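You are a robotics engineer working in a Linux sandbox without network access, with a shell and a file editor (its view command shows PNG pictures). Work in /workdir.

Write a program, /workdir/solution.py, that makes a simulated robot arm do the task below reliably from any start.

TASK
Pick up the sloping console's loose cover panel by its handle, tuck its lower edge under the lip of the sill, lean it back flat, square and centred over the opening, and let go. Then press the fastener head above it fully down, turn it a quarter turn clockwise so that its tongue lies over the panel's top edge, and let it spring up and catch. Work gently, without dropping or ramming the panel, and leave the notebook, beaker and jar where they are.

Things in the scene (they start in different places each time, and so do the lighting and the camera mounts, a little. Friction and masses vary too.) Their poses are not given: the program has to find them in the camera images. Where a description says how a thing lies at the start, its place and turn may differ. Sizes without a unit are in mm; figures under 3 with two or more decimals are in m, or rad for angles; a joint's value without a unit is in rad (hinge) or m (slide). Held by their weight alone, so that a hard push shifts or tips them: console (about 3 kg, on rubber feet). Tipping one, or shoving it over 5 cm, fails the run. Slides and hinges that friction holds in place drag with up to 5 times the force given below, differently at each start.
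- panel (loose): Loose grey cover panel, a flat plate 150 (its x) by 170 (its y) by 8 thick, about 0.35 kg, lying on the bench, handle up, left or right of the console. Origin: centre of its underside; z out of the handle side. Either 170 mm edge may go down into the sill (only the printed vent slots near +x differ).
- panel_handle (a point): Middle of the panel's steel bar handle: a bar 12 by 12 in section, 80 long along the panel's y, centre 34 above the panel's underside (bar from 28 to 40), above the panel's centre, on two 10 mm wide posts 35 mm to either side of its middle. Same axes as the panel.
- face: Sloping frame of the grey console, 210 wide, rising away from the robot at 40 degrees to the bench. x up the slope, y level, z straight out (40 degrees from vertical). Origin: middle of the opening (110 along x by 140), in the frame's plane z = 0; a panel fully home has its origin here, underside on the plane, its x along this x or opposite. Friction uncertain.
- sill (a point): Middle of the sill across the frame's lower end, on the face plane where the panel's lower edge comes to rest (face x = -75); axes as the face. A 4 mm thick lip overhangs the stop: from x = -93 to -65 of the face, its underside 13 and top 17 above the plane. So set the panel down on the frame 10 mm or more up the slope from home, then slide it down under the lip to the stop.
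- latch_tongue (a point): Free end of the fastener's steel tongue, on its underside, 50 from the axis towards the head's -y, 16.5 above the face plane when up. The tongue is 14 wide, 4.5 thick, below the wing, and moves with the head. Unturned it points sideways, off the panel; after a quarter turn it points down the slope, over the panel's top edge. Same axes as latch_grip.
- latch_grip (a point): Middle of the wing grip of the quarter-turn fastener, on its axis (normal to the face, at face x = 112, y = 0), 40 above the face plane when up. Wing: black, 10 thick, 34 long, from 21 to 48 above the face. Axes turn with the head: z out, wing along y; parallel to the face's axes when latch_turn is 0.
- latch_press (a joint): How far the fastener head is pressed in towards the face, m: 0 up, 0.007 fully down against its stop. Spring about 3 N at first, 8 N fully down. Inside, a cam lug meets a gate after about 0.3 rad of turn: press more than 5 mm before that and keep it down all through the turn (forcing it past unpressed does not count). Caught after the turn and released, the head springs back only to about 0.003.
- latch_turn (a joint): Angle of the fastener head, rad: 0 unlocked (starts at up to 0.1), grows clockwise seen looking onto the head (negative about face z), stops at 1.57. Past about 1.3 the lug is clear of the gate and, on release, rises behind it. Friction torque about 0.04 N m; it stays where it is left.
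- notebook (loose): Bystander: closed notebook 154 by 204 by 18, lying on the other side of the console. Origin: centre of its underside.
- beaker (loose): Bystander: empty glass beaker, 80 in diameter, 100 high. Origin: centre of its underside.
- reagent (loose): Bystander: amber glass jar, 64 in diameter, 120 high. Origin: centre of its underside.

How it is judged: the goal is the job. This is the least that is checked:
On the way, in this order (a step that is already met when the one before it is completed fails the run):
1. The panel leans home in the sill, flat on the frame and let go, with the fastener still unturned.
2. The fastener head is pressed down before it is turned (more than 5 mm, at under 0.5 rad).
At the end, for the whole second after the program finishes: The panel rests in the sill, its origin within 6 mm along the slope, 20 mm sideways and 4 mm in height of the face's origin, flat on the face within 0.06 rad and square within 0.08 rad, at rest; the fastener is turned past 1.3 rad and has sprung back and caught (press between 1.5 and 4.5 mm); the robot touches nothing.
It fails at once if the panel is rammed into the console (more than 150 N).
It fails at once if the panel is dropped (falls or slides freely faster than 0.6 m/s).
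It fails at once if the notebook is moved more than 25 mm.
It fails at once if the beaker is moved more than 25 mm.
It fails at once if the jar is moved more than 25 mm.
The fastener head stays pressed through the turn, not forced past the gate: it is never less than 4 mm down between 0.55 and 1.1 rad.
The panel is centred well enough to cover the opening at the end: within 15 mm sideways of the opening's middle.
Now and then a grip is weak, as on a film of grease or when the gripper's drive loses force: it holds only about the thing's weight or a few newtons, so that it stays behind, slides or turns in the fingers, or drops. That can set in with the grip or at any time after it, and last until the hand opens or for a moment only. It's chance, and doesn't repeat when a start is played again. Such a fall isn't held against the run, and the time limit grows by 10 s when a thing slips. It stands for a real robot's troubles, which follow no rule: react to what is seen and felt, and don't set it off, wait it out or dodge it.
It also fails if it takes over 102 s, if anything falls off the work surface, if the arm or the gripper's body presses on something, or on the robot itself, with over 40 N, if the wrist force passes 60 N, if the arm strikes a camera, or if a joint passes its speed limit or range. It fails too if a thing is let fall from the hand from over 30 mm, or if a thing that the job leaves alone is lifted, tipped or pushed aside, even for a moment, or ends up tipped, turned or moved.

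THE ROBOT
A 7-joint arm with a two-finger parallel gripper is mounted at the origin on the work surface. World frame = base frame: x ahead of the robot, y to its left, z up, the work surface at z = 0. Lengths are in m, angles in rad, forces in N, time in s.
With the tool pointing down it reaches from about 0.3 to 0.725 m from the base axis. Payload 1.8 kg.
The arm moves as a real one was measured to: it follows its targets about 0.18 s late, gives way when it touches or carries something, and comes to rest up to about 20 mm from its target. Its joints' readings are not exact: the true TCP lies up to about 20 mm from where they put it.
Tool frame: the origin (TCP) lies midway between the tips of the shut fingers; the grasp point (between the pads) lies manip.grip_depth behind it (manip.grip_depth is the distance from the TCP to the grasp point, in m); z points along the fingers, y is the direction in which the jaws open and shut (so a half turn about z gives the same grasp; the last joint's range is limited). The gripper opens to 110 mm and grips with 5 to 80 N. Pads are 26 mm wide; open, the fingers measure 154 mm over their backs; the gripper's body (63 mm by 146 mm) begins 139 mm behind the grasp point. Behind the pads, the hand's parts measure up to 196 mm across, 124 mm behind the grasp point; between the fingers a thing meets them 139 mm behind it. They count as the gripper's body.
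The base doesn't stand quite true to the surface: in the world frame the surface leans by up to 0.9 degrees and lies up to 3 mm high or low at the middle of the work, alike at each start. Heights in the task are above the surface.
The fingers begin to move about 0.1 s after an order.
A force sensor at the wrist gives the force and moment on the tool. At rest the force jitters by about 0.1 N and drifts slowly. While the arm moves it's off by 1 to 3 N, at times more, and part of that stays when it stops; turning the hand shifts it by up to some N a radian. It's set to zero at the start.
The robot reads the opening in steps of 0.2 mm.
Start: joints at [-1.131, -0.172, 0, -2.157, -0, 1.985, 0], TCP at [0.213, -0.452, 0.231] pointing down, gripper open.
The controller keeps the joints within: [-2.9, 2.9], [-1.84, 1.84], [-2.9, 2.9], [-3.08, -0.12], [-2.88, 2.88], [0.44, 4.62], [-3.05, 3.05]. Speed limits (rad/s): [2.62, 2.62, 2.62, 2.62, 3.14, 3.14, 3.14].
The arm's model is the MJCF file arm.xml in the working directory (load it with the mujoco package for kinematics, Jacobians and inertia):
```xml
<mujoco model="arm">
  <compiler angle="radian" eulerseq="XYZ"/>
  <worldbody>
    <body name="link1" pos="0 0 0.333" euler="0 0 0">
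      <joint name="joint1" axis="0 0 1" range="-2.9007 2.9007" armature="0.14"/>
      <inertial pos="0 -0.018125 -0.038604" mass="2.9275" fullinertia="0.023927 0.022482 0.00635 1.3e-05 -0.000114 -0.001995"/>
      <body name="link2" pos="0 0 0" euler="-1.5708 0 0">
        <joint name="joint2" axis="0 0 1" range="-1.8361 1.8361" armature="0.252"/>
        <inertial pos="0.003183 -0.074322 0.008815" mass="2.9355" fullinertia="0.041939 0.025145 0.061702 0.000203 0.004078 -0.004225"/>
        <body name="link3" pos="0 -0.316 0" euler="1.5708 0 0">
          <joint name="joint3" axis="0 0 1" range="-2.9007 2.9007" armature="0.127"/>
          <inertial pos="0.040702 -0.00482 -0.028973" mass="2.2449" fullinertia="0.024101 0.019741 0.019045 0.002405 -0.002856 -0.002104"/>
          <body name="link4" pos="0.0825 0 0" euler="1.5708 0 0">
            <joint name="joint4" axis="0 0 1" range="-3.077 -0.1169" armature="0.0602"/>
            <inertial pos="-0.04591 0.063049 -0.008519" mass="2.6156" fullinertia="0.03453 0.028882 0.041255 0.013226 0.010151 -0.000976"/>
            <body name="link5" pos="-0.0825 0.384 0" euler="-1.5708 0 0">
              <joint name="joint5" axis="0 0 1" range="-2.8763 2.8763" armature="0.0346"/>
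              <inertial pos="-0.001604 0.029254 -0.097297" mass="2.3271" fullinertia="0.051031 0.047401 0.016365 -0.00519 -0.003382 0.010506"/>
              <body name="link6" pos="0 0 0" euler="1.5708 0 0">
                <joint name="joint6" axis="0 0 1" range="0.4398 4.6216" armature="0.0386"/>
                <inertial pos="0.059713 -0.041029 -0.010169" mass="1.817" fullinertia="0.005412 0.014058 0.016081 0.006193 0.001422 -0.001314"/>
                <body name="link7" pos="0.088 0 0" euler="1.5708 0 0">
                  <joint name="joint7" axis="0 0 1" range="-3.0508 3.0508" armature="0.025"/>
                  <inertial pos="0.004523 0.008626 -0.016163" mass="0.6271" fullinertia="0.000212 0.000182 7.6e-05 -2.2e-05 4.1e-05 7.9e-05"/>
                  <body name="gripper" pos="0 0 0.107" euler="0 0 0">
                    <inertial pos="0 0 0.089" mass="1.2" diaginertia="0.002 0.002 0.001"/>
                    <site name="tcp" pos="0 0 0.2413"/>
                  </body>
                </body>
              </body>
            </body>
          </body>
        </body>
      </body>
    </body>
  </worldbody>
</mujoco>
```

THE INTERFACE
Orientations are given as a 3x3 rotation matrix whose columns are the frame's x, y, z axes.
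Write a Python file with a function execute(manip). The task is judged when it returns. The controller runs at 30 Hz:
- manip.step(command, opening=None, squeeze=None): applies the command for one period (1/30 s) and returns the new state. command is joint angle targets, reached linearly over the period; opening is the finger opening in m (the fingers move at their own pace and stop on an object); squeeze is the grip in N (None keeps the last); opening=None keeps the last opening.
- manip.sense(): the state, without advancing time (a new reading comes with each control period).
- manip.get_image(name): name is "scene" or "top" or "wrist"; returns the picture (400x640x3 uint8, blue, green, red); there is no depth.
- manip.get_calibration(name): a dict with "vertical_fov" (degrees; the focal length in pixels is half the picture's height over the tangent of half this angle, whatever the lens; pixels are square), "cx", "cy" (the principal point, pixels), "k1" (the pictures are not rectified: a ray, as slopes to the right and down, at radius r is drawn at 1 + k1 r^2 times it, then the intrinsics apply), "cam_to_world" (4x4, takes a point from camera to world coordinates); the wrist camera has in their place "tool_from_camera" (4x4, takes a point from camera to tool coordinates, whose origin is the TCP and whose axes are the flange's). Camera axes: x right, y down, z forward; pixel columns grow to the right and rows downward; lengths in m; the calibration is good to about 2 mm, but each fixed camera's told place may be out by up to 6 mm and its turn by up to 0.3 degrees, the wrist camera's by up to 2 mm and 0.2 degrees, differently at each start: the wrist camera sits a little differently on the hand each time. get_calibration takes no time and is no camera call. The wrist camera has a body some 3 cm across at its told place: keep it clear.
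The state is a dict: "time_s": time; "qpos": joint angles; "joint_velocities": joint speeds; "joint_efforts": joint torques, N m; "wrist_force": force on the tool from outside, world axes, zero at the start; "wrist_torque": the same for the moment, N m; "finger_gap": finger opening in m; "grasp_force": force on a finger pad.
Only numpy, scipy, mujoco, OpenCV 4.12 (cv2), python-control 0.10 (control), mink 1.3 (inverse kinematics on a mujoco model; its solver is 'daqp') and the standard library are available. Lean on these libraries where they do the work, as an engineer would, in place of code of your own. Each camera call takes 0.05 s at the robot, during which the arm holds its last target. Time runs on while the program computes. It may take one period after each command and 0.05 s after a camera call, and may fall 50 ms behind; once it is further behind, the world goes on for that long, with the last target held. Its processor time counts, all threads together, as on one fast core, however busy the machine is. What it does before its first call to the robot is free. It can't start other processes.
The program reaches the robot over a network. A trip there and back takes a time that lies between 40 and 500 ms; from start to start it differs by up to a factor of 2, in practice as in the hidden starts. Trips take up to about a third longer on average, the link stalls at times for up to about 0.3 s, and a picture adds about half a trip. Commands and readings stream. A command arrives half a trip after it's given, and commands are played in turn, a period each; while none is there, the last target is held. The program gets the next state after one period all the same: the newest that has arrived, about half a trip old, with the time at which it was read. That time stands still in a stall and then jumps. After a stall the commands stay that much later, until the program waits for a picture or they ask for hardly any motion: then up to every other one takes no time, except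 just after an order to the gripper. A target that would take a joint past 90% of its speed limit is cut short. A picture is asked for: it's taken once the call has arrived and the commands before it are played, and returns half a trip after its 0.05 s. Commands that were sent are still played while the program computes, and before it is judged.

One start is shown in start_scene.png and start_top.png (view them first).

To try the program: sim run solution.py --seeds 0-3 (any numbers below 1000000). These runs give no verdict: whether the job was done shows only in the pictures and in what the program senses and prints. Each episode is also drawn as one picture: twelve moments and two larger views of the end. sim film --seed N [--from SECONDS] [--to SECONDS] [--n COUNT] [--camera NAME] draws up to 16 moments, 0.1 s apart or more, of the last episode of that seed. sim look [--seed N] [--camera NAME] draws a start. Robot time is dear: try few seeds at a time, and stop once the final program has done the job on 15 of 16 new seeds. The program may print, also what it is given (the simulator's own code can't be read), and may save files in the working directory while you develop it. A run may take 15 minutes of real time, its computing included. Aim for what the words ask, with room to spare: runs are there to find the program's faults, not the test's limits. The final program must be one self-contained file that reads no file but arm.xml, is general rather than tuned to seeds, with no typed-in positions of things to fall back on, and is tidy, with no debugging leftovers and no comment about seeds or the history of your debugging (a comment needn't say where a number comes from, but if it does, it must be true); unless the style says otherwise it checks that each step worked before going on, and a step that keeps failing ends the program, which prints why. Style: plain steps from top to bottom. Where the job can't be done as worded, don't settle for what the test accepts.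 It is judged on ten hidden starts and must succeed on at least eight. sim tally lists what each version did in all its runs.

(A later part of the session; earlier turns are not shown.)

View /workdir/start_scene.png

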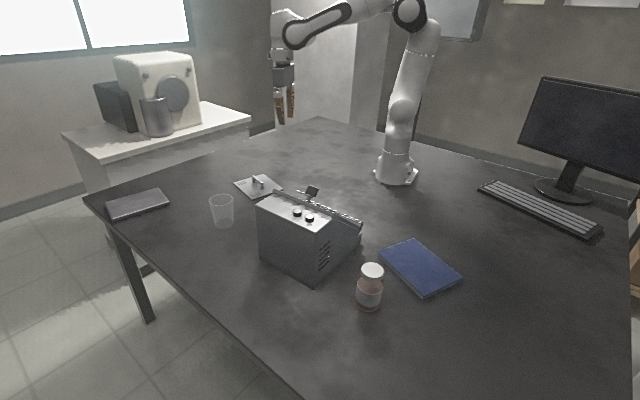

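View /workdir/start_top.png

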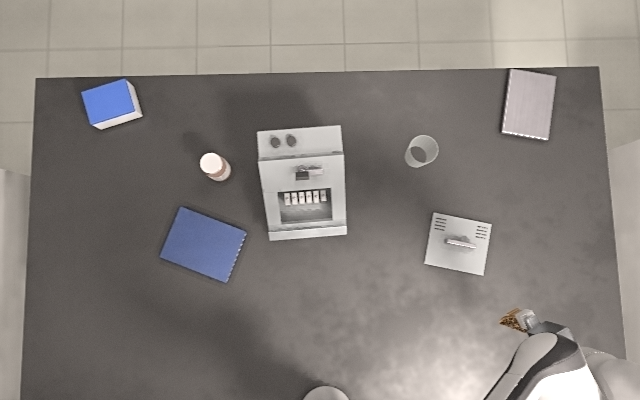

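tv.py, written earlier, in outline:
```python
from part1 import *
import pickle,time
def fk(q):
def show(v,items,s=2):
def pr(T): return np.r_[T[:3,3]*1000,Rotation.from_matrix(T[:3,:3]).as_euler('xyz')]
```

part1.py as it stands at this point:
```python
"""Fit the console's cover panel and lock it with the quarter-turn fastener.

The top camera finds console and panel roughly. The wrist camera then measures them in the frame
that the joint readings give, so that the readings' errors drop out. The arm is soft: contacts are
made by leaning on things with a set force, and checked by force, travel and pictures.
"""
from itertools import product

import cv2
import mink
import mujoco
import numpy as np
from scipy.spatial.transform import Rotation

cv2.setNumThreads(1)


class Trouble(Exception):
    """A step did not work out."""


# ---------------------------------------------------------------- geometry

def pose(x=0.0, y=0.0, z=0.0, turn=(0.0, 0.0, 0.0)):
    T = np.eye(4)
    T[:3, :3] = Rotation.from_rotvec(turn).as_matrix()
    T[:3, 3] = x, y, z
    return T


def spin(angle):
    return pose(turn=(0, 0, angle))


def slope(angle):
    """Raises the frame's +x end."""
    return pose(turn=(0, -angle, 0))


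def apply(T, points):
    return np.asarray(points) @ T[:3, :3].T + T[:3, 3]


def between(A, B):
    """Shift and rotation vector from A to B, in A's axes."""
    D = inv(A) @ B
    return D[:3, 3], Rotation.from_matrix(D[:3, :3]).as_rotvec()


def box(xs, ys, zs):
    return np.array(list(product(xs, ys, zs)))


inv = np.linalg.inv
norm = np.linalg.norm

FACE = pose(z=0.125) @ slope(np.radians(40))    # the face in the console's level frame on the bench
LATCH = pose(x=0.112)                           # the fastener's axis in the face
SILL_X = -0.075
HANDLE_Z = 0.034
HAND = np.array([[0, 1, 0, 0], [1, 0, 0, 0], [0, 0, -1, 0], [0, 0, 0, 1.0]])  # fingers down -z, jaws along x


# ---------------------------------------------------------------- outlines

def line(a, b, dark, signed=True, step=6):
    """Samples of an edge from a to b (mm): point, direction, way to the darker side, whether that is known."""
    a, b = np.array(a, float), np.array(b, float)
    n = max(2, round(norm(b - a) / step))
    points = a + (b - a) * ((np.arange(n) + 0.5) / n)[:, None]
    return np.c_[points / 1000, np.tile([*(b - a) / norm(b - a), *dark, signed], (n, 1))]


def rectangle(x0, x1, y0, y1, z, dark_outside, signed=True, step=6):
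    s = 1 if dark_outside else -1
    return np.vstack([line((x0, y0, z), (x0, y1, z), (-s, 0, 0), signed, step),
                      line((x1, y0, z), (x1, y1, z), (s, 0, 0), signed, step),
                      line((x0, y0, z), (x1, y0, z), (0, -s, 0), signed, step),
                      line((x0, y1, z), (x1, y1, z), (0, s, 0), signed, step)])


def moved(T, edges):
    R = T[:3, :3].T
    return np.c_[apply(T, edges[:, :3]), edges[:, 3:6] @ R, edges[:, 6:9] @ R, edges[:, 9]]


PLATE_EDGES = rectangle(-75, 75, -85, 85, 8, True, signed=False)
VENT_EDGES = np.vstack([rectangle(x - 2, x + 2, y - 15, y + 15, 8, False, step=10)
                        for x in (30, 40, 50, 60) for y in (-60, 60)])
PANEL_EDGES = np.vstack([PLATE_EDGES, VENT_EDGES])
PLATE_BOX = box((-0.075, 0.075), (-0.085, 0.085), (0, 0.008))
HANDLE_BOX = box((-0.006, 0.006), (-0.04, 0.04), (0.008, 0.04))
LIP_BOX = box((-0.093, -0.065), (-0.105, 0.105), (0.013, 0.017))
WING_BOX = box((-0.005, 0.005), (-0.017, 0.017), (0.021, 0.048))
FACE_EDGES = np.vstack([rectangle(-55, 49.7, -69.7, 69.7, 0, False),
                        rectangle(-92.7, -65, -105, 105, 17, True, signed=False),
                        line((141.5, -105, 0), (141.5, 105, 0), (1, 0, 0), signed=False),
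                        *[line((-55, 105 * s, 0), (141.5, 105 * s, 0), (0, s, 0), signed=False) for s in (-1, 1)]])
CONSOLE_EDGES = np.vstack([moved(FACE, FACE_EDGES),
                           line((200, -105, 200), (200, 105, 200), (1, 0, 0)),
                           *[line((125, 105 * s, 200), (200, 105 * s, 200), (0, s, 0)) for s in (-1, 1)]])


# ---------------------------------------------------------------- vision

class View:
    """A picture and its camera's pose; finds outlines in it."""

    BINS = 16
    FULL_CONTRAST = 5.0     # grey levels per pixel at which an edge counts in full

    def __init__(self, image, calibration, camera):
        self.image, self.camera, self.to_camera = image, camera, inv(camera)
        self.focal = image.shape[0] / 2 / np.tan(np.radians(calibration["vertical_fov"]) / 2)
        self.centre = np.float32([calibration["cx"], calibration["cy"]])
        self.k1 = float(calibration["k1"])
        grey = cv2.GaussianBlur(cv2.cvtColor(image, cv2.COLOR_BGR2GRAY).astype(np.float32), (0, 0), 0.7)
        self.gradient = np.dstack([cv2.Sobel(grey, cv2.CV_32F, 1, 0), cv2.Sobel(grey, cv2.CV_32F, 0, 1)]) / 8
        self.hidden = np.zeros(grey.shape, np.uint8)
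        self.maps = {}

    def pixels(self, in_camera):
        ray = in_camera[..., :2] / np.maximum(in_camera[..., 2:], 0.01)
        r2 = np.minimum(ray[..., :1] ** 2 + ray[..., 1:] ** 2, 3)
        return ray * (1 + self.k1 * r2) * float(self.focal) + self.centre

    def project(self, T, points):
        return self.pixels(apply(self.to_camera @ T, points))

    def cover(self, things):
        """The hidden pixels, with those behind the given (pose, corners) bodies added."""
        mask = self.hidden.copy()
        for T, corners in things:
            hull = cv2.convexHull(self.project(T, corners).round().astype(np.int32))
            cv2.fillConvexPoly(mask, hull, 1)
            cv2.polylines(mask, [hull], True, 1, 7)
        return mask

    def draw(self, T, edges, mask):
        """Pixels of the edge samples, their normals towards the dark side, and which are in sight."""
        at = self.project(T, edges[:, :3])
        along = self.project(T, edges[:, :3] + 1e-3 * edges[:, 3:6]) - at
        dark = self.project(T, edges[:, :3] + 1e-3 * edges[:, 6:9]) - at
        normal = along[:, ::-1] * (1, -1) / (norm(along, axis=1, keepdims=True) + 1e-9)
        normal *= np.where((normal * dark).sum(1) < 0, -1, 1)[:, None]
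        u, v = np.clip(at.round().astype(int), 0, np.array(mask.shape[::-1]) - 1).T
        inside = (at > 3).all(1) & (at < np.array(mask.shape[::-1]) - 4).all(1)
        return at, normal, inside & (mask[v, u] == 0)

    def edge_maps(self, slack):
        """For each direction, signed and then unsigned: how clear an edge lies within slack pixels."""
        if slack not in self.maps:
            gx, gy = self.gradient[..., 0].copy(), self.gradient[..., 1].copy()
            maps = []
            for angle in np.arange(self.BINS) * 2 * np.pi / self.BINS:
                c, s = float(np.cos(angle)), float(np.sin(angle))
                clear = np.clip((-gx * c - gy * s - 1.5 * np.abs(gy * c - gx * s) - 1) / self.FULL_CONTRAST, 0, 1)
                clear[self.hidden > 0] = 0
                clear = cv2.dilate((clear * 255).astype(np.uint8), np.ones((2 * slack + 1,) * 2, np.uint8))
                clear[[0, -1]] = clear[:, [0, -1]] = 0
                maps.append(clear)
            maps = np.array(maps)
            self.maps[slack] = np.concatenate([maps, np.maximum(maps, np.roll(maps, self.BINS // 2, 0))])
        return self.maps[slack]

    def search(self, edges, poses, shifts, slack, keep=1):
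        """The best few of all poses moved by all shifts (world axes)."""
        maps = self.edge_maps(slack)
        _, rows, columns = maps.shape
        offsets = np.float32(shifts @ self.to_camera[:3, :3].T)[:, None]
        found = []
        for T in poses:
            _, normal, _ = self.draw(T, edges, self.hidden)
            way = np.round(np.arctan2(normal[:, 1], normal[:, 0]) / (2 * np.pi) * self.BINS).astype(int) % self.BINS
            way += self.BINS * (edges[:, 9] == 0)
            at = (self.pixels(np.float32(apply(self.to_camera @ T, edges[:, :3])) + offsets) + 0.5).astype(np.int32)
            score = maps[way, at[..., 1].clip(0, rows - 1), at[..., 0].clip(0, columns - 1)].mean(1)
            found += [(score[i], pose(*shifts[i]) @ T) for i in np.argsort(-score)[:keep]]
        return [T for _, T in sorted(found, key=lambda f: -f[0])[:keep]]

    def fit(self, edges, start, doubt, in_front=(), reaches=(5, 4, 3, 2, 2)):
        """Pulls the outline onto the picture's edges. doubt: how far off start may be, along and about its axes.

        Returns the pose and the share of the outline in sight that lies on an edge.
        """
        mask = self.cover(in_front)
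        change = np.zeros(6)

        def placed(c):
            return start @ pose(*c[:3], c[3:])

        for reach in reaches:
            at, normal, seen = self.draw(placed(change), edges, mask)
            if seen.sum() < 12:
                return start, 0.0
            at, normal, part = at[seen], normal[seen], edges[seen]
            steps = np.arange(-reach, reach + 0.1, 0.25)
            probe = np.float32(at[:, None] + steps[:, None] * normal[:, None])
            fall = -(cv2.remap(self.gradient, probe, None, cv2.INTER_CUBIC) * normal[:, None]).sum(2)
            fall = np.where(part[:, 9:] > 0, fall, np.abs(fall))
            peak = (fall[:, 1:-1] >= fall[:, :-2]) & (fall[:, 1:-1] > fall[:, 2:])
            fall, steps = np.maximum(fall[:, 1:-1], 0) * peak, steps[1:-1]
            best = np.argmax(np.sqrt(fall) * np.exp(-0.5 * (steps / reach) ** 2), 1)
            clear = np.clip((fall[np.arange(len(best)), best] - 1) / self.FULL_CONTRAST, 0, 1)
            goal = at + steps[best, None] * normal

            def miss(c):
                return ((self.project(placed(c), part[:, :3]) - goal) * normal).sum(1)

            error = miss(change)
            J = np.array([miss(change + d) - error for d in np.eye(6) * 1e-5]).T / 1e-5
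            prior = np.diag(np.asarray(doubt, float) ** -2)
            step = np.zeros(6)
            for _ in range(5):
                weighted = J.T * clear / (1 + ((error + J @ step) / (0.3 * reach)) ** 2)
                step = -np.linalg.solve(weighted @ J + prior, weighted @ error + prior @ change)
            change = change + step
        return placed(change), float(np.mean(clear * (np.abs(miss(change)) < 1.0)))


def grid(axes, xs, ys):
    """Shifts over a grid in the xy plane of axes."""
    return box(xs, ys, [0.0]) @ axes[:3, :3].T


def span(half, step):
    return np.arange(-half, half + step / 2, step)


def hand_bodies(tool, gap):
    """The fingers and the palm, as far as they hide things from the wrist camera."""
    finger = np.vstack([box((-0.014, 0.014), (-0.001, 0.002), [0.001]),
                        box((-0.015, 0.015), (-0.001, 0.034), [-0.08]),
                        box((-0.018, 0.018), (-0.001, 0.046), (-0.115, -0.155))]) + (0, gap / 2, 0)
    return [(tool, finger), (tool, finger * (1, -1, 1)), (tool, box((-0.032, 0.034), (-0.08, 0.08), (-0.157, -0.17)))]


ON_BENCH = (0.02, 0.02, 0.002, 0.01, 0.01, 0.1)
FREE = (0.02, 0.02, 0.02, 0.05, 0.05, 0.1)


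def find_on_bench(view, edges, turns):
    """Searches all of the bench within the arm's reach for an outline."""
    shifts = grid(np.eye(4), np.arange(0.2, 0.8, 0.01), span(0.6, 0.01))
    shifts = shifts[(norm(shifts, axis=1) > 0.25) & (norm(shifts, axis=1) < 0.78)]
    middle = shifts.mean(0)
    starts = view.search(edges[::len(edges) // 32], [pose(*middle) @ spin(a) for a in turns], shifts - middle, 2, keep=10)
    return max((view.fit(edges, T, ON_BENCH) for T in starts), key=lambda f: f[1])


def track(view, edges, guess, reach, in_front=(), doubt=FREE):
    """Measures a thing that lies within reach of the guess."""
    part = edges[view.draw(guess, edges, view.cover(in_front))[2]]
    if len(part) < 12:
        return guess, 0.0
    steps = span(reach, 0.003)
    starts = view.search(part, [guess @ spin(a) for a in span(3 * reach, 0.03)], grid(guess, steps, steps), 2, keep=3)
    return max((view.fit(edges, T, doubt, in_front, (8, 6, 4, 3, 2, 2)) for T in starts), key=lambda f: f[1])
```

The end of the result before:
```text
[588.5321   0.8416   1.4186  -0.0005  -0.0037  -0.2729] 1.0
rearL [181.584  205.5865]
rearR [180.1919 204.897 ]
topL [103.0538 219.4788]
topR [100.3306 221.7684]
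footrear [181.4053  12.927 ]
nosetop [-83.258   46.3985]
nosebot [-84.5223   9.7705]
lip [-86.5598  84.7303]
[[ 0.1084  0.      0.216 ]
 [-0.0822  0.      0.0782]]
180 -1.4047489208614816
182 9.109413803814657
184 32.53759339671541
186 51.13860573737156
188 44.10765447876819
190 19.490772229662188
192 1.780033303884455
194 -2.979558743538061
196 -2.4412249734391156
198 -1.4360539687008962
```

```bash
cd /workdir; sed -i 's/line((200, -105, 200), (200, 105, 200)/line((187, -105, 200), (187, 105, 200)/; s/(200, 105 \* s, 200)/(187, 105 * s, 200)/; s/pose(z=0.125)/pose(z=0.124)/' part1.py; cat > tc.py <<'E'
from tv import *
o=pickle.load(open('d/p0.pkl','rb'));out=[]
for i in [*range(1,7),*range(9,33)]:
    v=View(cv2.imread(f'pics/look_{i}.png'),o['top'][1],o['top'][1]['cam_to_world'])
    t=time.process_time();con,a=find_on_bench(v,CONSOLE_EDGES,span(.8,.08));pan,b=find_on_bench(v,PLATE_EDGES,span(1.55,.1));print(i,round(time.process_time()-t,2),pr(con)[[0,1,5]],round(a,2),pr(pan)[[0,1,5]],round(b,2))
    out.append(show(v,[(con,CONSOLE_EDGES),(pan,PLATE_EDGES)],1)[70:310,140:500])
cv2.imwrite('m.png',np.vstack([np.hstack(out[i:i+5]) for i in range(0,30,5)]))
E
OMP_NUM_THREADS=1 python3 tc.py
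```

View /workdir/m.png

```text
1 1.04 [588.7793   0.7202  -0.2726] 1.0 [ 552.2631 -255.4257    0.4313] 1.0
2 1.19 [612.8292  -2.2493   0.2746] 0.77 [ 500.383  -409.5295   -0.2425] 1.0
3 1.28 [561.818  -56.9076  -0.252 ] 0.89 [ 461.2127 -299.3475   -0.5911] 0.94
4 1.07 [571.3588 -39.4855   0.0293] 0.77 [ 465.2351 -373.1736   -0.4512] 1.0
5 0.99 [609.5484 -15.6844  -0.2527] 0.85 [ 507.2902 -303.4042   -0.3328] 1.0
6 1.19 [640.126   -0.3376  -0.1194] 0.87 [502.7676 378.4493  -0.6314] 1.0
9 1.18 [611.3159  27.3685  -0.0855] 1.0 [525.9016 364.3054  -0.2366] 1.0
10 1.16 [634.9473  19.2194  -0.1799] 0.85 [ 500.3083 -323.9091    0.4063] 1.0
11 1.18 [629.131   30.1275   0.1246] 0.93 [524.1662 360.423   -0.1431] 1.0
12 1.33 [592.6274 -43.2859   0.1806] 0.87 [524.1311 370.6172   0.5848] 0.99
13 1.26 [631.7127 -75.0829  -0.2327] 0.98 [ 474.4625 -283.7837    0.2178] 0.8
14 1.22 [556.8528 -26.0878  -0.2563] 0.88 [426.0827 377.9385  -0.1478] 0.58
15 1.19 [573.6884  10.7348  -0.1948] 0.91 [ 565.3537 -324.8335   -0.4911] 1.0
16 1.26 [619.2727  37.9766  -0.1298] 0.86 [ 548.3666 -262.0899   -0.556 ] 1.0
17 1.29 [623.5267  21.6869   0.1754] 0.9 [576.7094 308.8804  -0.088 ] 1.0
18 1.13 [615.9457  -3.0266  -0.2806] 0.84 [524.9336 263.0614  -0.1126] 0.99
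19 0.96 [562.9     -7.1827  -0.0632] 0.85 [ 473.09   -359.3244    0.4562] 1.0
20 1.08 [593.5126 -87.1017  -0.097 ] 0.92 [468.8597 278.5809  -0.0074] 1.0
21 1.0 [646.645  -10.5515  -0.261 ] 0.96 [551.1751 327.922    0.1121] 0.93
22 1.24 [630.5232  57.9729  -0.262 ] 0.85 [465.7429 414.7474   0.0613] 1.0
23 1.18 [584.0725 -11.2894   0.0057] 0.96 [473.7966 370.0233   0.4137] 1.0
24 1.2 [627.0261  30.4848  -0.2281] 0.87 [499.6848 386.4266  -0.5223] 1.0
25 1.29 [627.8153 -46.6598   0.0946] 0.82 [526.9287 361.1634   0.4229] 1.0
26 1.35 [651.0309 -26.0219  -0.2578] 0.71 [ 535.0094 -316.9708   -0.1197] 0.99
27 1.25 [606.5537  11.574   -0.0267] 0.92 [ 524.3309 -393.3191   -0.5037] 1.0
28 1.2 [ 614.2971 -100.0391   -0.0462] 0.8 [ 499.1692 -420.5334    0.1698] 1.0
29 1.23 [628.1506 -57.943    0.0966] 0.99 [507.6557 344.5997  -0.4003] 0.88
30 1.24 [646.9419 -61.5658  -0.1183] 0.84 [ 532.6124 -272.4051   -0.3967] 1.0
31 1.21 [614.6432 -20.3639  -0.2768] 0.81 [ 451.859  -286.7715    0.6864] 1.0
32 1.31 [568.8234 -40.516   -0.1083] 0.92 [ 465.2773 -386.1731   -0.1822] 1.0
```

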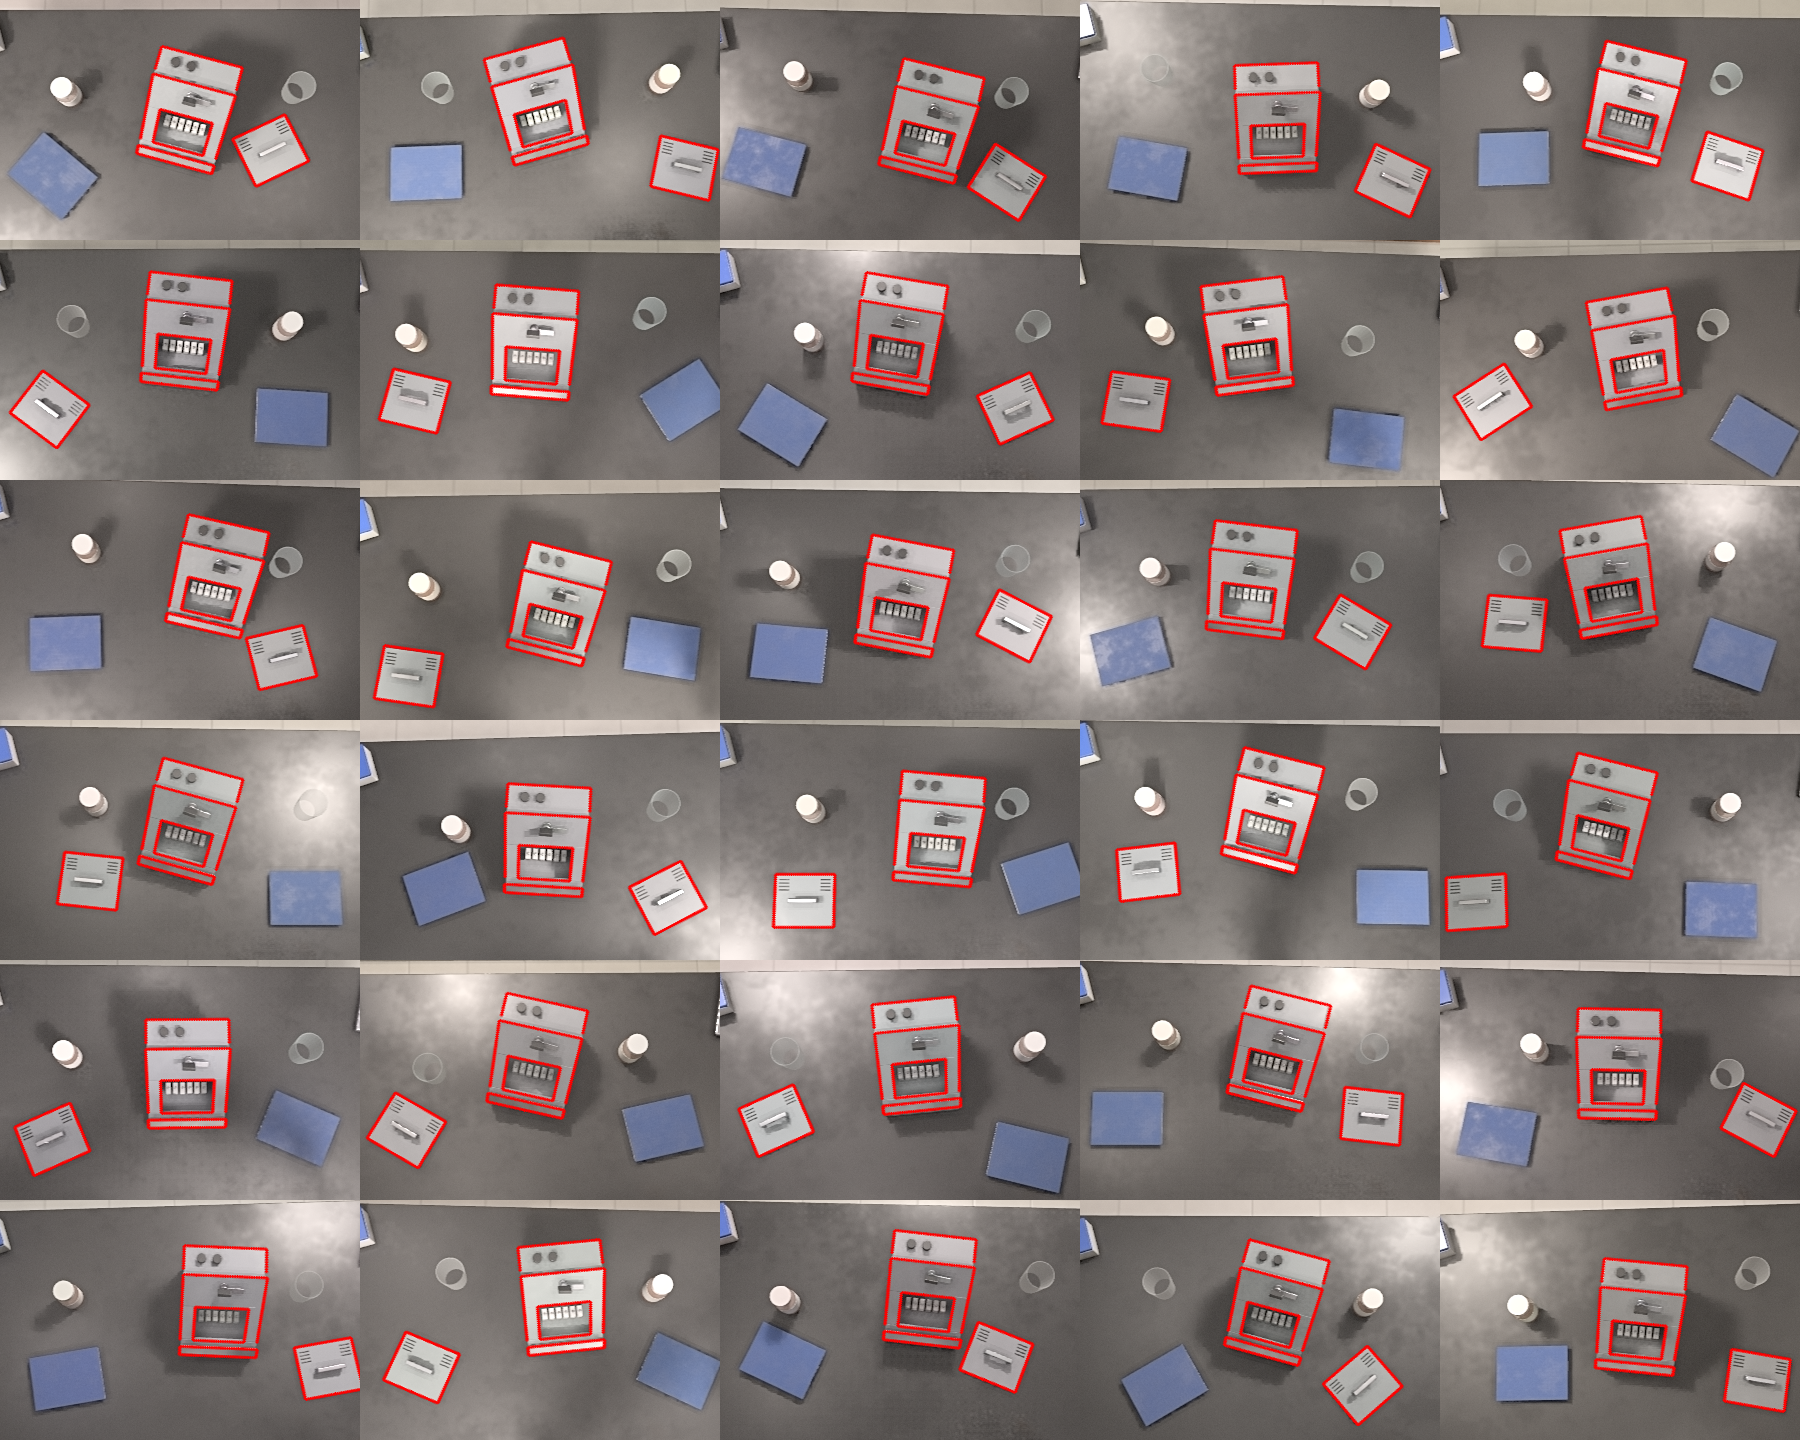

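```bash
cd /workdir; python3 - <<'E'
s=open('part1.py').read()
i=s.index('def track(')
s=s[:i]+'''def track(view, edges, guess, reach, in_front=(), doubt=FREE):
    """Measures a thing that lies within reach of the guess."""
    part = edges[view.draw(guess, edges, view.cover(in_front))[2]]
    if len(part) < 12:
        return guess, 0.0
    steps = span(reach, 0.003)
    shifts = box(steps, steps, (-0.014, 0, 0.014) if reach > 0.02 else [0]) @ guess[:3, :3].T
    starts = view.search(part[::1 + len(part) // 90], [guess @ spin(a) for a in span(3 * reach, 0.03)], shifts, 2, keep=3)
    return max((view.fit(edges, T, doubt, in_front, (8, 6, 4, 3, 2, 2)) for T in starts), key=lambda f: f[1])


def track_panel(view, guess, reach, in_front=()):
    """As track, with the vents at whichever end of the guess suits the picture."""
    in_front = [*in_front, (guess, HANDLE_BOX)] if reach < 0.02 else in_front
    return max((track(view, moved(spin(a), PANEL_EDGES), guess, reach, in_front) for a in (0, np.pi)), key=lambda f: f[1])


def head_angle(view, face):
    """The fastener's turn, from the black wing's silhouette, and how well that fits."""
    fits = []
    for angle in np.arange(0, 1.65, 0.2):
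        head = face @ LATCH @ spin(-angle)
        rim = 1000 * WING_BOX[cv2.convexHull(np.float32(view.project(head, WING_BOX)), returnPoints=False).ravel()]
        inwards = rim.mean(0) - (rim + np.roll(rim, 1, 0)) / 2
        edges = np.vstack([line(a, b, d / norm(d), step=2) for a, b, d in zip(rim, np.roll(rim, 1, 0), inwards)])
        head, match = view.fit(edges, head, (0.002, 0.002, 0.002, 0.005, 0.005, 0.15), reaches=(4, 3, 2, 2))
        fits.append((-between(face, head)[1][2], match))
    return max(fits, key=lambda f: f[1])
'''
open('part1.py','w').write(s)
E
cat > part2.py <<'E'


# ---------------------------------------------------------------- arm

RATE = 30
UP = np.array([0, 0, 1.0])


def ease(seconds):
    u = np.linspace(0, 1, max(2, round(seconds * RATE)) + 1)[1:]
    return u - np.sin(2 * np.pi * u) / (2 * np.pi)


class Robot:
    """Moves the soft arm: offsets its joint targets by what friction, weight and a wanted push need."""

    JOINT_STIFFNESS = np.diag([40, 30, 50, 25, 35, 25, 10.0])
    FLANGE_STIFFNESS = np.diag([400, 400, 400, 15, 15, 15.0])
    FRICTION = np.array([0.5, 0.7, 0.4, 0.8, 0.62, 0.65, 0.36])
    SAG = 3.0   # N at the flange

    def __init__(self, manip):
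        self.manip = manip
        self.model = mujoco.MjModel.from_xml_path("arm.xml")
        self.config = mink.Configuration(self.model)
        self.reach_task = mink.FrameTask("tcp", "site", 1.0, 0.3, lm_damping=1e-3)
        self.posture_task = mink.PostureTask(self.model, cost=np.array([0, 0, 0.01, 0, 0.006, 0, 0]), gain=0.3)
        self.posture_task.set_target(np.zeros(7))
        self.limits = [mink.ConfigurationLimit(self.model, min_distance_from_limits=0.07)]
        self.state = manip.sense()
        self.q = np.array(self.state["qpos"])       # where the joints should be
        self.push = np.zeros(3)                     # force the hand should exert, weight carried included
        self.heading = np.zeros(7)                  # the way each joint last went, -1 to 1
        self.trim = np.zeros(7)                     # torque learnt from where the arm comes to rest
        self.forces = deque([self.state["wrist_force"]], maxlen=5)
        self.opening = self.squeeze = None
        self.watch = None                           # called with each reading; may raise Trouble
        self.trip = 0.5

    def forward(self, q):
        self.config.update(q)
        return self.config.get_transform_frame_to_world("tcp", "site").as_matrix()

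    def inverse(self, tool, q, rounds):
        self.config.update(q)
        self.reach_task.set_target(mink.SE3.from_matrix(tool))
        for _ in range(rounds):
            step = mink.solve_ik(self.config, [self.reach_task, self.posture_task], 1.0, "daqp", 1e-4, limits=self.limits)
            self.config.integrate_inplace(step, min(1.0, 0.2 / (np.abs(step).max() + 1e-9)))
        return self.config.q.copy()

    @property
    def tool(self):
        return self.forward(np.array(self.state["qpos"]))

    @property
    def goal(self):
        return self.forward(self.q)

    @property
    def force(self):
        return np.mean(self.forces, 0)

    def statics(self):
        """The joints' stiffness matrix, and the joint torques for the push and against the sag."""
        self.config.update(self.q)
        data, hand = self.config.data, self.model.body("gripper").id
        flange, tip = np.zeros((6, 7)), np.zeros((3, 7))
        mujoco.mj_jacBody(self.model, data, flange[:3], flange[3:], hand)
        mujoco.mj_jacSite(self.model, data, tip, None, self.model.site("tcp").id)
        stiffness = self.JOINT_STIFFNESS + flange.T @ self.FLANGE_STIFFNESS @ flange
        return stiffness, tip.T @ self.push + flange[2] * self.SAG

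    def step(self, q):
        self.heading = np.clip(self.heading + np.clip((q - self.q) / 0.002, -0.4, 0.4), -1, 1)
        self.q = q
        stiffness, torque = self.statics()
        target = q + np.linalg.solve(stiffness, torque + self.FRICTION * self.heading + self.trim)
        self.state = self.manip.step(np.clip(target, *(self.model.jnt_range + (0.02, -0.02)).T), self.opening, self.squeeze)
        self.forces.append(self.state["wrist_force"])
        if self.watch:
            self.watch(self.state)

    def wait(self, seconds):
        for _ in range(round(seconds * RATE)):
            self.step(self.q)

    def rest(self):
        """Waits until the readings show the arm at rest after the last command."""
        self.wait(self.trip + 0.25)
        still = 0
        for _ in range(RATE):
            before = self.state["time_s"]
            self.step(self.q)
            if self.state["time_s"] > before:
                still = still + 1 if np.abs(self.state["joint_velocities"]).max() < 0.015 else 0
            if still >= 3:
                return

    def settle(self, tolerance=0.0015, rounds=3):
        """Trims the free arm until it rests at its goal."""
        self.rest()
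        for _ in range(rounds):
            shift, turn = between(self.goal, self.tool)
            if norm(shift) < tolerance and norm(turn) < 8 * tolerance:
                return
            error = self.q - self.state["qpos"]
            self.heading = np.clip(self.heading + error / 0.004, -1, 1)
            self.trim = np.clip(self.trim + 0.8 * self.statics()[0] @ error, -2.5 * self.FRICTION, 2.5 * self.FRICTION)
            self.rest()

    def move(self, *goals, seconds, push=None):
        """Moves the tool along straight lines through the goals, corners rounded, while the push changes."""
        path = np.array([self.goal, *goals])
        turns = Rotation.from_matrix(path[:, :3, :3])
        lengths = norm(np.diff(path[:, :3, 3], axis=0), axis=1) + 0.12 * (turns[:-1].inv() * turns[1:]).magnitude() + 1e-6
        knots = np.r_[0, np.cumsum(lengths)] / lengths.sum()
        places, slerp = make_interp_spline(knots, path[:, :3, 3], k=1), Slerp(knots, turns)
        start, end = self.push, self.push if push is None else push
        for u in ease(seconds):
            near = np.clip(u + np.linspace(-1, 1, 9) * min(0.07, u, 1 - u), 0, knots[-1])
            self.push = start + (end - start) * u
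            self.step(self.inverse(pose(*places(near).mean(0), slerp(near).mean().as_rotvec()), self.q, 2))

    def swing(self, q, seconds):
        start = self.q
        for u in ease(seconds):
            self.step(start + (q - start) * u)

    def relax(self, push):
        """Takes the present pose as the goal, so that the arm neither springs back nor on when it is freed."""
        start, end = self.push, push
        q0, q1 = self.q, np.array(self.state["qpos"])
        for u in ease(0.4):
            self.q, self.push, self.heading = q0 + (q1 - q0) * u, start + (end - start) * u, self.heading * (1 - u)
            self.step(self.q)

    def jaws(self, opening, squeeze=None):
        """Orders the fingers and waits until they stop."""
        self.opening, self.squeeze = opening, squeeze
        self.wait(self.trip + 0.25)
        for _ in range(15):
            gap = self.state["finger_gap"]
            self.wait(0.13)
            if abs(self.state["finger_gap"] - gap) < 0.0003 and (opening == 0 or gap > opening - 0.003):
                return

    def look(self, name="wrist"):
        image, calibration = self.manip.get_image(name), self.manip.get_calibration(name)
        self.state = self.manip.sense()
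        if name != "wrist":
            return View(image, calibration, np.array(calibration["cam_to_world"]))
        view = View(image, calibration, self.tool @ calibration["tool_from_camera"])
        view.hidden = view.cover(hand_bodies(self.tool, self.state["finger_gap"]))
        return view

    def time_link(self):
        """Measures a trip over the network: a picture takes one and a half, plus its 0.05 s."""
        times = []
        for _ in range(3):
            self.manip.get_image("wrist")
            times.append(self.manip.sense()["time_s"])
        self.trip = float(np.clip((np.diff(times).min() - 0.05) / 1.5 * 1.2, 0.05, 0.65))


# ---------------------------------------------------------------- steps

PANEL_WEIGHT = 3.4 * UP
NO_PUSH = np.zeros(3)
JAWS_OPEN = 0.045
GRIP = 50.0
SET_DOWN = 0.017    # up the slope from home: clear of the lip below and of the fastener above
LEAN = 0.10         # of the panel to the face while its lower edge is tucked in


def say(robot, text):
    print(f"{robot.state['time_s']:5.1f} s  {text}")


def sure(found, least, what):
    T, match = found
    print('      ', what, round(match, 2))
    if match < least:
        raise Trouble(f"cannot make out {what} (match {match:.2f})")
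    return T


def travel(robot, tool):
    """A long move through free space."""
    start = robot.goal
    q = robot.inverse(tool, robot.q, 60)
    robot.swing(q, max(1.0, np.abs(q - robot.q).max() / 0.8, norm(tool[:3, 3] - start[:3, 3]) / 0.2))
    robot.rest()


def survey_face(robot, face):
    robot.opening = 0.07
    travel(robot, face @ pose(0.02, 0, 0.11) @ HAND)
    return sure(track(robot.look(), FACE_EDGES, face, 0.04), 0.6, "the console's face")


def facing(panel, face):
    """The panel's frame, or that turned half round, whichever the wrist can reach with the least turn to the face's."""
    def cost(T):
        wrist = np.arctan2(T[1, 3], T[0, 3]) - np.arctan2(T[1, 1], T[0, 1])
        wrist = (wrist - 0.5) % (2 * np.pi) + 0.5 - 2 * np.pi
        return (wrist < -3.0) * 10 + norm(between(face, T)[1])
    return min(panel, panel @ spin(np.pi), key=cost)


def grip_handle(robot, panel):
    """Homes in on the handle and shuts the fingers on it. Returns the panel's pose."""
    robot.opening = JAWS_OPEN
    travel(robot, panel @ pose(z=0.13) @ HAND)
    panel = sure(track_panel(robot.look(), panel, 0.04), 0.6, "the panel")
    robot.move(panel @ pose(z=0.055) @ HAND, seconds=1.0)
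    robot.settle(0.003, 1)
    panel = sure(track_panel(robot.look(), panel, 0.012), 0.6, "the panel")
    robot.move(panel @ pose(z=HANDLE_Z - robot.manip.grip_depth + 0.001) @ HAND, seconds=1.0)
    robot.settle(0.002, 2)
    print('grip at', between(panel@HAND, robot.tool))
    robot.jaws(0.0, GRIP)
    if not 0.009 < robot.state["finger_gap"] < 0.015:
        raise Trouble("the fingers did not shut on the handle")
    return panel


def handle_watch(state):
    if state["finger_gap"] < 0.007:
        raise Trouble("the panel slipped out of the fingers")


def panel_in_hand(robot, view, expected):
    held = inv(robot.tool) @ sure(track_panel(view, robot.tool @ expected, 0.012), 0.5, "the panel in the hand")
    shift, turn = between(expected, held)
    print('held', shift, turn)
    if norm(shift) > 0.008 or norm(turn) > 0.12:
        raise Trouble("the panel has moved in the fingers")
    return held


def tucked(face, up_slope, height, lean):
    """The panel with its lower edge so far up the slope from home and above the face."""
    return face @ pose(SILL_X + up_slope, 0, height) @ slope(lean) @ pose(x=-SILL_X)


def lower_edge(face, panel):
    return apply(inv(face) @ panel, [SILL_X, 0, 0]) - (SILL_X, 0, 0)


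def track_face(view, face, panel):
    """Measures the face again around the panel."""
    rim = panel, PLATE_BOX * (1.06, 1.06, 1)
    return sure(track(view, FACE_EDGES, face, 0.009, [rim], (0.006, 0.006, 0.006, 0.012, 0.012, 0.02)), 0.5, "the console's face")


def carry(robot, panel, face):
    """Lifts the panel and takes it round the console's front to hover over the face. Returns its pose in the hand."""
    held = inv(robot.tool) @ panel
    robot.watch = handle_watch
    robot.move(pose(z=0.04) @ robot.goal, seconds=1.0, push=PANEL_WEIGHT)
    robot.rest()
    held = panel_in_hand(robot, robot.look(), held)
    lifted = robot.goal @ held
    console = face @ inv(FACE)
    ahead = pose(*console[:2, 3], lifted[2, 3]) @ spin(np.arctan2(face[1, 0], face[0, 0]))
    x, y, _ = apply(inv(ahead), lifted[:3, 3])
    clear = lifted.copy()
    clear[:3, 3] = apply(ahead, (min(x, -0.21), y + 0.02 * np.sign(y), 0))
    way = [clear, ahead @ pose(x=-0.215), tucked(face, -0.1, 0.07, 0), tucked(face, SET_DOWN - 0.003, 0.035, LEAN)]
    robot.move(*[T @ inv(held) for T in way], seconds=5.0)
    robot.settle(0.003, 1)
    return held


def seat(robot, face, held):
    """Sets the lower edge down, slides it under the lip and leans the panel back flat."""
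    view = robot.look()
    held = panel_in_hand(robot, view, held)
    new = track_face(view, face, robot.tool @ held)
    print('face moved', between(face, new))
    face = new
    up_slope, out = face[:3, 0], face[:3, 2]
    robot.move(tucked(face, SET_DOWN, 0.024, LEAN) @ inv(held), seconds=0.6)
    robot.settle()
    free = robot.force
    def rep(n): print(n, lower_edge(face, robot.tool @ held), between(face, robot.tool @ held)[1], (robot.force - free) @ face[:3, :3])
    rep('above')
    robot.move(tucked(face, SET_DOWN, -0.002, LEAN) @ inv(held), seconds=1.2)
    robot.move(robot.goal, seconds=0.3, push=PANEL_WEIGHT - 2 * out)
    robot.rest()
    rep('down')
    if lower_edge(face, robot.tool @ held)[2] > 0.005:
        raise Trouble("the panel's lower edge did not come down on the frame")
    robot.move(tucked(face, -0.003, -0.002, LEAN) @ inv(held), seconds=1.0)
    robot.move(robot.goal, seconds=0.4, push=PANEL_WEIGHT - 2 * out - 4 * up_slope)
    robot.rest()
    rep('slid')
    if lower_edge(face, robot.tool @ held)[0] > 0.005:
        raise Trouble("the panel did not slide down to the stop")
    robot.move(tucked(face, -0.003, -0.002, 0) @ inv(held), seconds=1.0, push=PANEL_WEIGHT - 5 * out - 4 * up_slope)
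    robot.rest()
    rep('flat')
    return face


def let_go(robot, rise):
    robot.watch = None
    robot.relax(NO_PUSH)
    robot.jaws(JAWS_OPEN)
    robot.move(robot.goal @ pose(z=-rise), seconds=0.8)


def check_home(robot, face):
    """Looks from above the fastener. Returns the face and the panel as seen from there."""
    robot.move(face @ LATCH @ pose(z=0.07) @ spin(-0.05) @ HAND, seconds=1.2)
    robot.settle(0.003, 1)
    view = robot.look()
    new = track_face(view, face, face)
    print('face moved', between(face, new))
    face = new
    panel = sure(track_panel(view, face, 0.012, [(face, LIP_BOX)]), 0.45, "the panel on the face")
    print('home', between(face, panel), head_angle(view, face))
    return face, panel


def lock(robot, face):
    out = face[:3, 2]
    head = face @ LATCH @ spin(-0.05)
    robot.opening = 0.03
    robot.move(head @ pose(z=0.024) @ HAND, seconds=1.0)
    robot.settle()
    free = robot.force
    def rep(n): print(n, *between(face @ LATCH @ HAND, robot.tool), (robot.force - free) @ face[:3, :3], robot.state['finger_gap'], robot.state['grasp_force'], robot.state['wrist_torque'] @ out)
    rep('at')
    robot.jaws(0.0, GRIP)
    rep('shut')
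    robot.move(robot.goal @ pose(z=0.010), seconds=1.2, push=-13 * out)
    robot.rest()
    rep('pressed')
    robot.swing(robot.q + np.eye(7)[6] * 1.53, 2.5)
    robot.rest()
    rep('turned')
    robot.move(robot.goal @ pose(z=-0.010), seconds=1.0, push=NO_PUSH)
    robot.rest()
    rep('up')
    let_go(robot, 0.06)
    robot.rest()
    view = robot.look()
    face = track_face(view, face, face)
    print(head_angle(view, face), between(face, track_panel(view, face, 0.012, [(face, LIP_BOX)])[0]))


def execute(manip):
    np.set_printoptions(precision=4, suppress=True, linewidth=170)
    robot = Robot(manip)
    robot.time_link()
    print('trip', robot.trip)
    try:
        top = robot.look("top")
        console = sure(find_on_bench(top, CONSOLE_EDGES, span(0.8, 0.08)), 0.5, "the console")
        panel = sure(find_on_bench(top, PLATE_EDGES, span(1.55, 0.1)), 0.5, "the panel")
        face = survey_face(robot, console @ FACE)
        say(robot, 'face')
        panel = grip_handle(robot, facing(panel, face))
        say(robot, 'gripped')
        held = carry(robot, panel, face)
        say(robot, 'carried')
        face = seat(robot, face, held)
        say(robot, 'seated')
        let_go(robot, 0.055)
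        face, panel = check_home(robot, face)
        say(robot, 'home')
        lock(robot, face)
    except Trouble as trouble:
        say(robot, f"giving up: {trouble}")
        robot.watch = None
        robot.wait(1)
        robot.look()
E
python3 - <<'E'
s=open('part1.py').read()
s=s.replace("from itertools","from collections import deque\nfrom itertools").replace("from scipy.spatial.transform import Rotation","from scipy.interpolate import make_interp_spline\nfrom scipy.spatial.transform import Rotation, Slerp")
open('part1.py','w').write(s)
E
cat > shim.py <<'E'

_execute=execute
def execute(manip):
    import pickle,os,traceback
    log=[];ims=[]
    class W:
        grip_depth=manip.grip_depth
        def step(s,c,o=None,q=None):
            r=manip.step(c,o,q);log.append((np.array(c),o,r));return r
        def sense(s): return manip.sense()
        def get_calibration(s,n): return manip.get_calibration(n)
        def get_image(s,n):
            i=manip.get_image(n);ims.append((n,i,manip.get_calibration(n),manip.sense()));return i
    try: _execute(W())
    except Exception: print(traceback.format_exc())
    name='d/r%04d.pkl'%(int(manip.get_calibration('top')['cx']*1e6)%10000)
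    pickle.dump((log,ims),open(name,'wb'));print('LOG',name)
E
cat > mk.sh <<'E'
cat part1.py part2.py > solution.py; cat solution.py shim.py > dev.py
E
sh mk.sh; python3 - <<'E'
from solution import *
import time
np.set_printoptions(precision=2,suppress=True)
class F:
    grip_depth=.0189
    q=np.array([-1.131,-0.172,0,-2.157,0,1.985,0]);mx=np.zeros(7);lo=q.copy();hi=q.copy();n=0
    def sense(s): return dict(qpos=s.q,wrist_force=np.zeros(3),time_s=s.n/30,joint_velocities=np.zeros(7),finger_gap=.012)
    def step(s,c,o,q):
        s.mx=np.maximum(s.mx,abs(s.r.q-s.q)*30);s.q=s.r.q.copy();s.n+=1;s.lo=np.minimum(s.lo,s.q);s.hi=np.maximum(s.hi,s.q);return s.sense()
import solution
solution.panel_in_hand=lambda r,v,e:e
for cx,cy,ca,px,py,pa in [(.55,.07,-.3,.45,-.4,.65),(.55,-.08,.3,.45,.4,-.65),(.65,.07,-.3,.57,-.4,.65),(.65,-.08,.3,.55,.4,.65),(.55,-.08,-.3,.45,-.3,.7),(.65,0,0,.55,.4,-.65),(.55,0,0,.55,-.3,-.65)]:
    f=F();r=f.r=Robot(f);r.look=lambda:None;r.trip=.1
    t=time.process_time()
    face=pose(cx,cy)@spin(ca)@FACE;travel(r,face@pose(.02,0,.11)@HAND);a=r.q.copy()
    p=facing(pose(px,py)@spin(pa),face);travel(r,p@pose(z=.13)@HAND);r.move(p@pose(z=.015)@HAND,seconds=2);b=r.q.copy();e=between(r.goal,p@pose(z=.015)@HAND)
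    h=carry(r,p,face);c=r.q.copy();r.move(face@LATCH@pose(z=.02)@HAND,seconds=1.5)
    print(a,b,c,r.q,'\n  v',f.mx,f.lo,f.hi,norm(e[0]).round(4),norm(e[1]).round(3),(time.process_time()-t)/f.n)
E
```

```text
[ 0.02 -0.6   0.28 -2.83 -0.64  2.77 -0.42] [ 1.27 -1.77 -1.39 -1.91 -1.7   1.34 -2.21] [ 0.07 -0.39  0.15 -2.76 -1.43  2.82  0.27] [ 0.   -0.18  0.1  -2.49 -0.95  2.84 -0.31] 
  v [3.07 4.21 4.54 0.97 4.11 3.89 2.5 ] [-1.13 -1.77 -1.39 -3.01 -1.7   1.09 -2.24] [ 1.39 -0.17  0.54 -1.83  0.01  2.98  0.27] 0.0001 0.0 0.00048822695427435395
[-0.08 -0.58 -0.25 -2.81  0.69  2.74 -2.78] [-1.27 -1.77  1.39 -1.91  1.7   1.34 -0.93] [ 0.57 -0.58 -0.84 -2.85  0.77  3.12 -2.98] [-0.02 -0.18 -0.11 -2.48  0.95  2.83 -2.85] 
  v [3.05 4.15 4.58 0.97 4.04 3.85 2.97] [-1.39 -1.77 -0.84 -3.01 -0.    1.09 -2.98] [ 0.57 -0.17  1.39 -1.83  1.7   3.12  0.  ] 0.0001 0.0 0.0004605118259187619
[ 0.08 -0.25  0.13 -2.52 -0.91  2.77 -0.27] [ 1.66 -1.77 -1.32 -1.5  -1.79  1.34 -2.25] [ 0.14 -0.08  0.03 -2.46 -1.49  2.81  0.26] [ 0.14  0.09 -0.05 -2.18 -0.87  2.82 -0.41] 
  v [3.99 4.43 5.09 0.94 5.37 3.1  2.35] [-1.13 -1.77 -1.38 -2.69 -1.88  1.06 -2.28] [ 1.8   0.09  0.15 -1.42  0.    2.84  0.28] 0.0001 0.0 0.000464511046966732
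[-0.12 -0.24 -0.11 -2.51  0.92  2.75 -2.89] [ 0.63  0.6  -0.   -1.68 -0.    2.27 -1.59] [ 1.17 -0.47 -1.36 -2.58  0.58  3.18 -2.79] [ 1.64 -0.45 -1.79 -2.23 -0.3   2.93 -1.9 ] 
  v [6.09 0.83 6.01 0.91 2.65 1.23 2.36] [-1.13 -0.47 -1.79 -2.75 -0.3   1.99 -2.98] [ 1.65  0.6   0.01 -1.59  0.92  3.18  0.  ] 0.0 0.0 0.0004690571647509575
[-0.26 -0.66  0.17 -2.96 -0.23  2.99 -1.13] [-0.59  0.24 -0.   -2.25 -0.    2.5  -2.86] [-0.09 -0.37 -0.19 -2.73 -1.92  3.06  0.33] [-0.36 -0.18  0.15 -2.57 -0.57  3.08 -0.92] 
  v [ 6.51  3.2   8.8   0.72 10.85  3.49  7.35] [-1.13 -1.06 -1.05 -3.01 -1.92  1.99 -2.97] [ 0.81  0.24  0.17 -2.16  0.04  3.15  0.33] 0.0 0.0 0.0005568935210970461
[-0.   -0.31  0.   -2.71  0.    3.1  -1.57] [ 0.63  0.6  -0.   -1.68 -0.    2.27 -0.29] [-0.   -0.08  0.   -2.73  0.    3.44 -1.57] [-0.    0.08 -0.   -2.3  -0.    3.08 -1.57] 
  v [0.76 0.74 0.1  1.08 0.05 1.53 1.24] [-1.13 -0.31 -0.04 -2.94 -0.01  1.99 -1.57] [ 0.72  0.6   0.   -1.59  0.    3.45  0.  ] 0.0 0.0 0.00045688980532786856
[-0.   -0.68  0.   -3.    0.    3.01 -1.57] [-0.5   0.45 -0.   -1.92 -0.    2.37 -1.42] [-0.78 -0.68  1.04 -2.8   1.91  2.82 -2.98] [-0.02 -0.2   0.02 -2.63  0.03  3.13 -1.59] 
  v [ 8.88  7.28 10.44  1.44 12.    6.64  8.  ] [-1.13 -1.39 -0.01 -3.01 -0.    1.98 -2.98] [-0.    0.45  1.22 -1.84  1.91  3.24  0.  ] 0.0 0.0 0.0006463180838709677
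```

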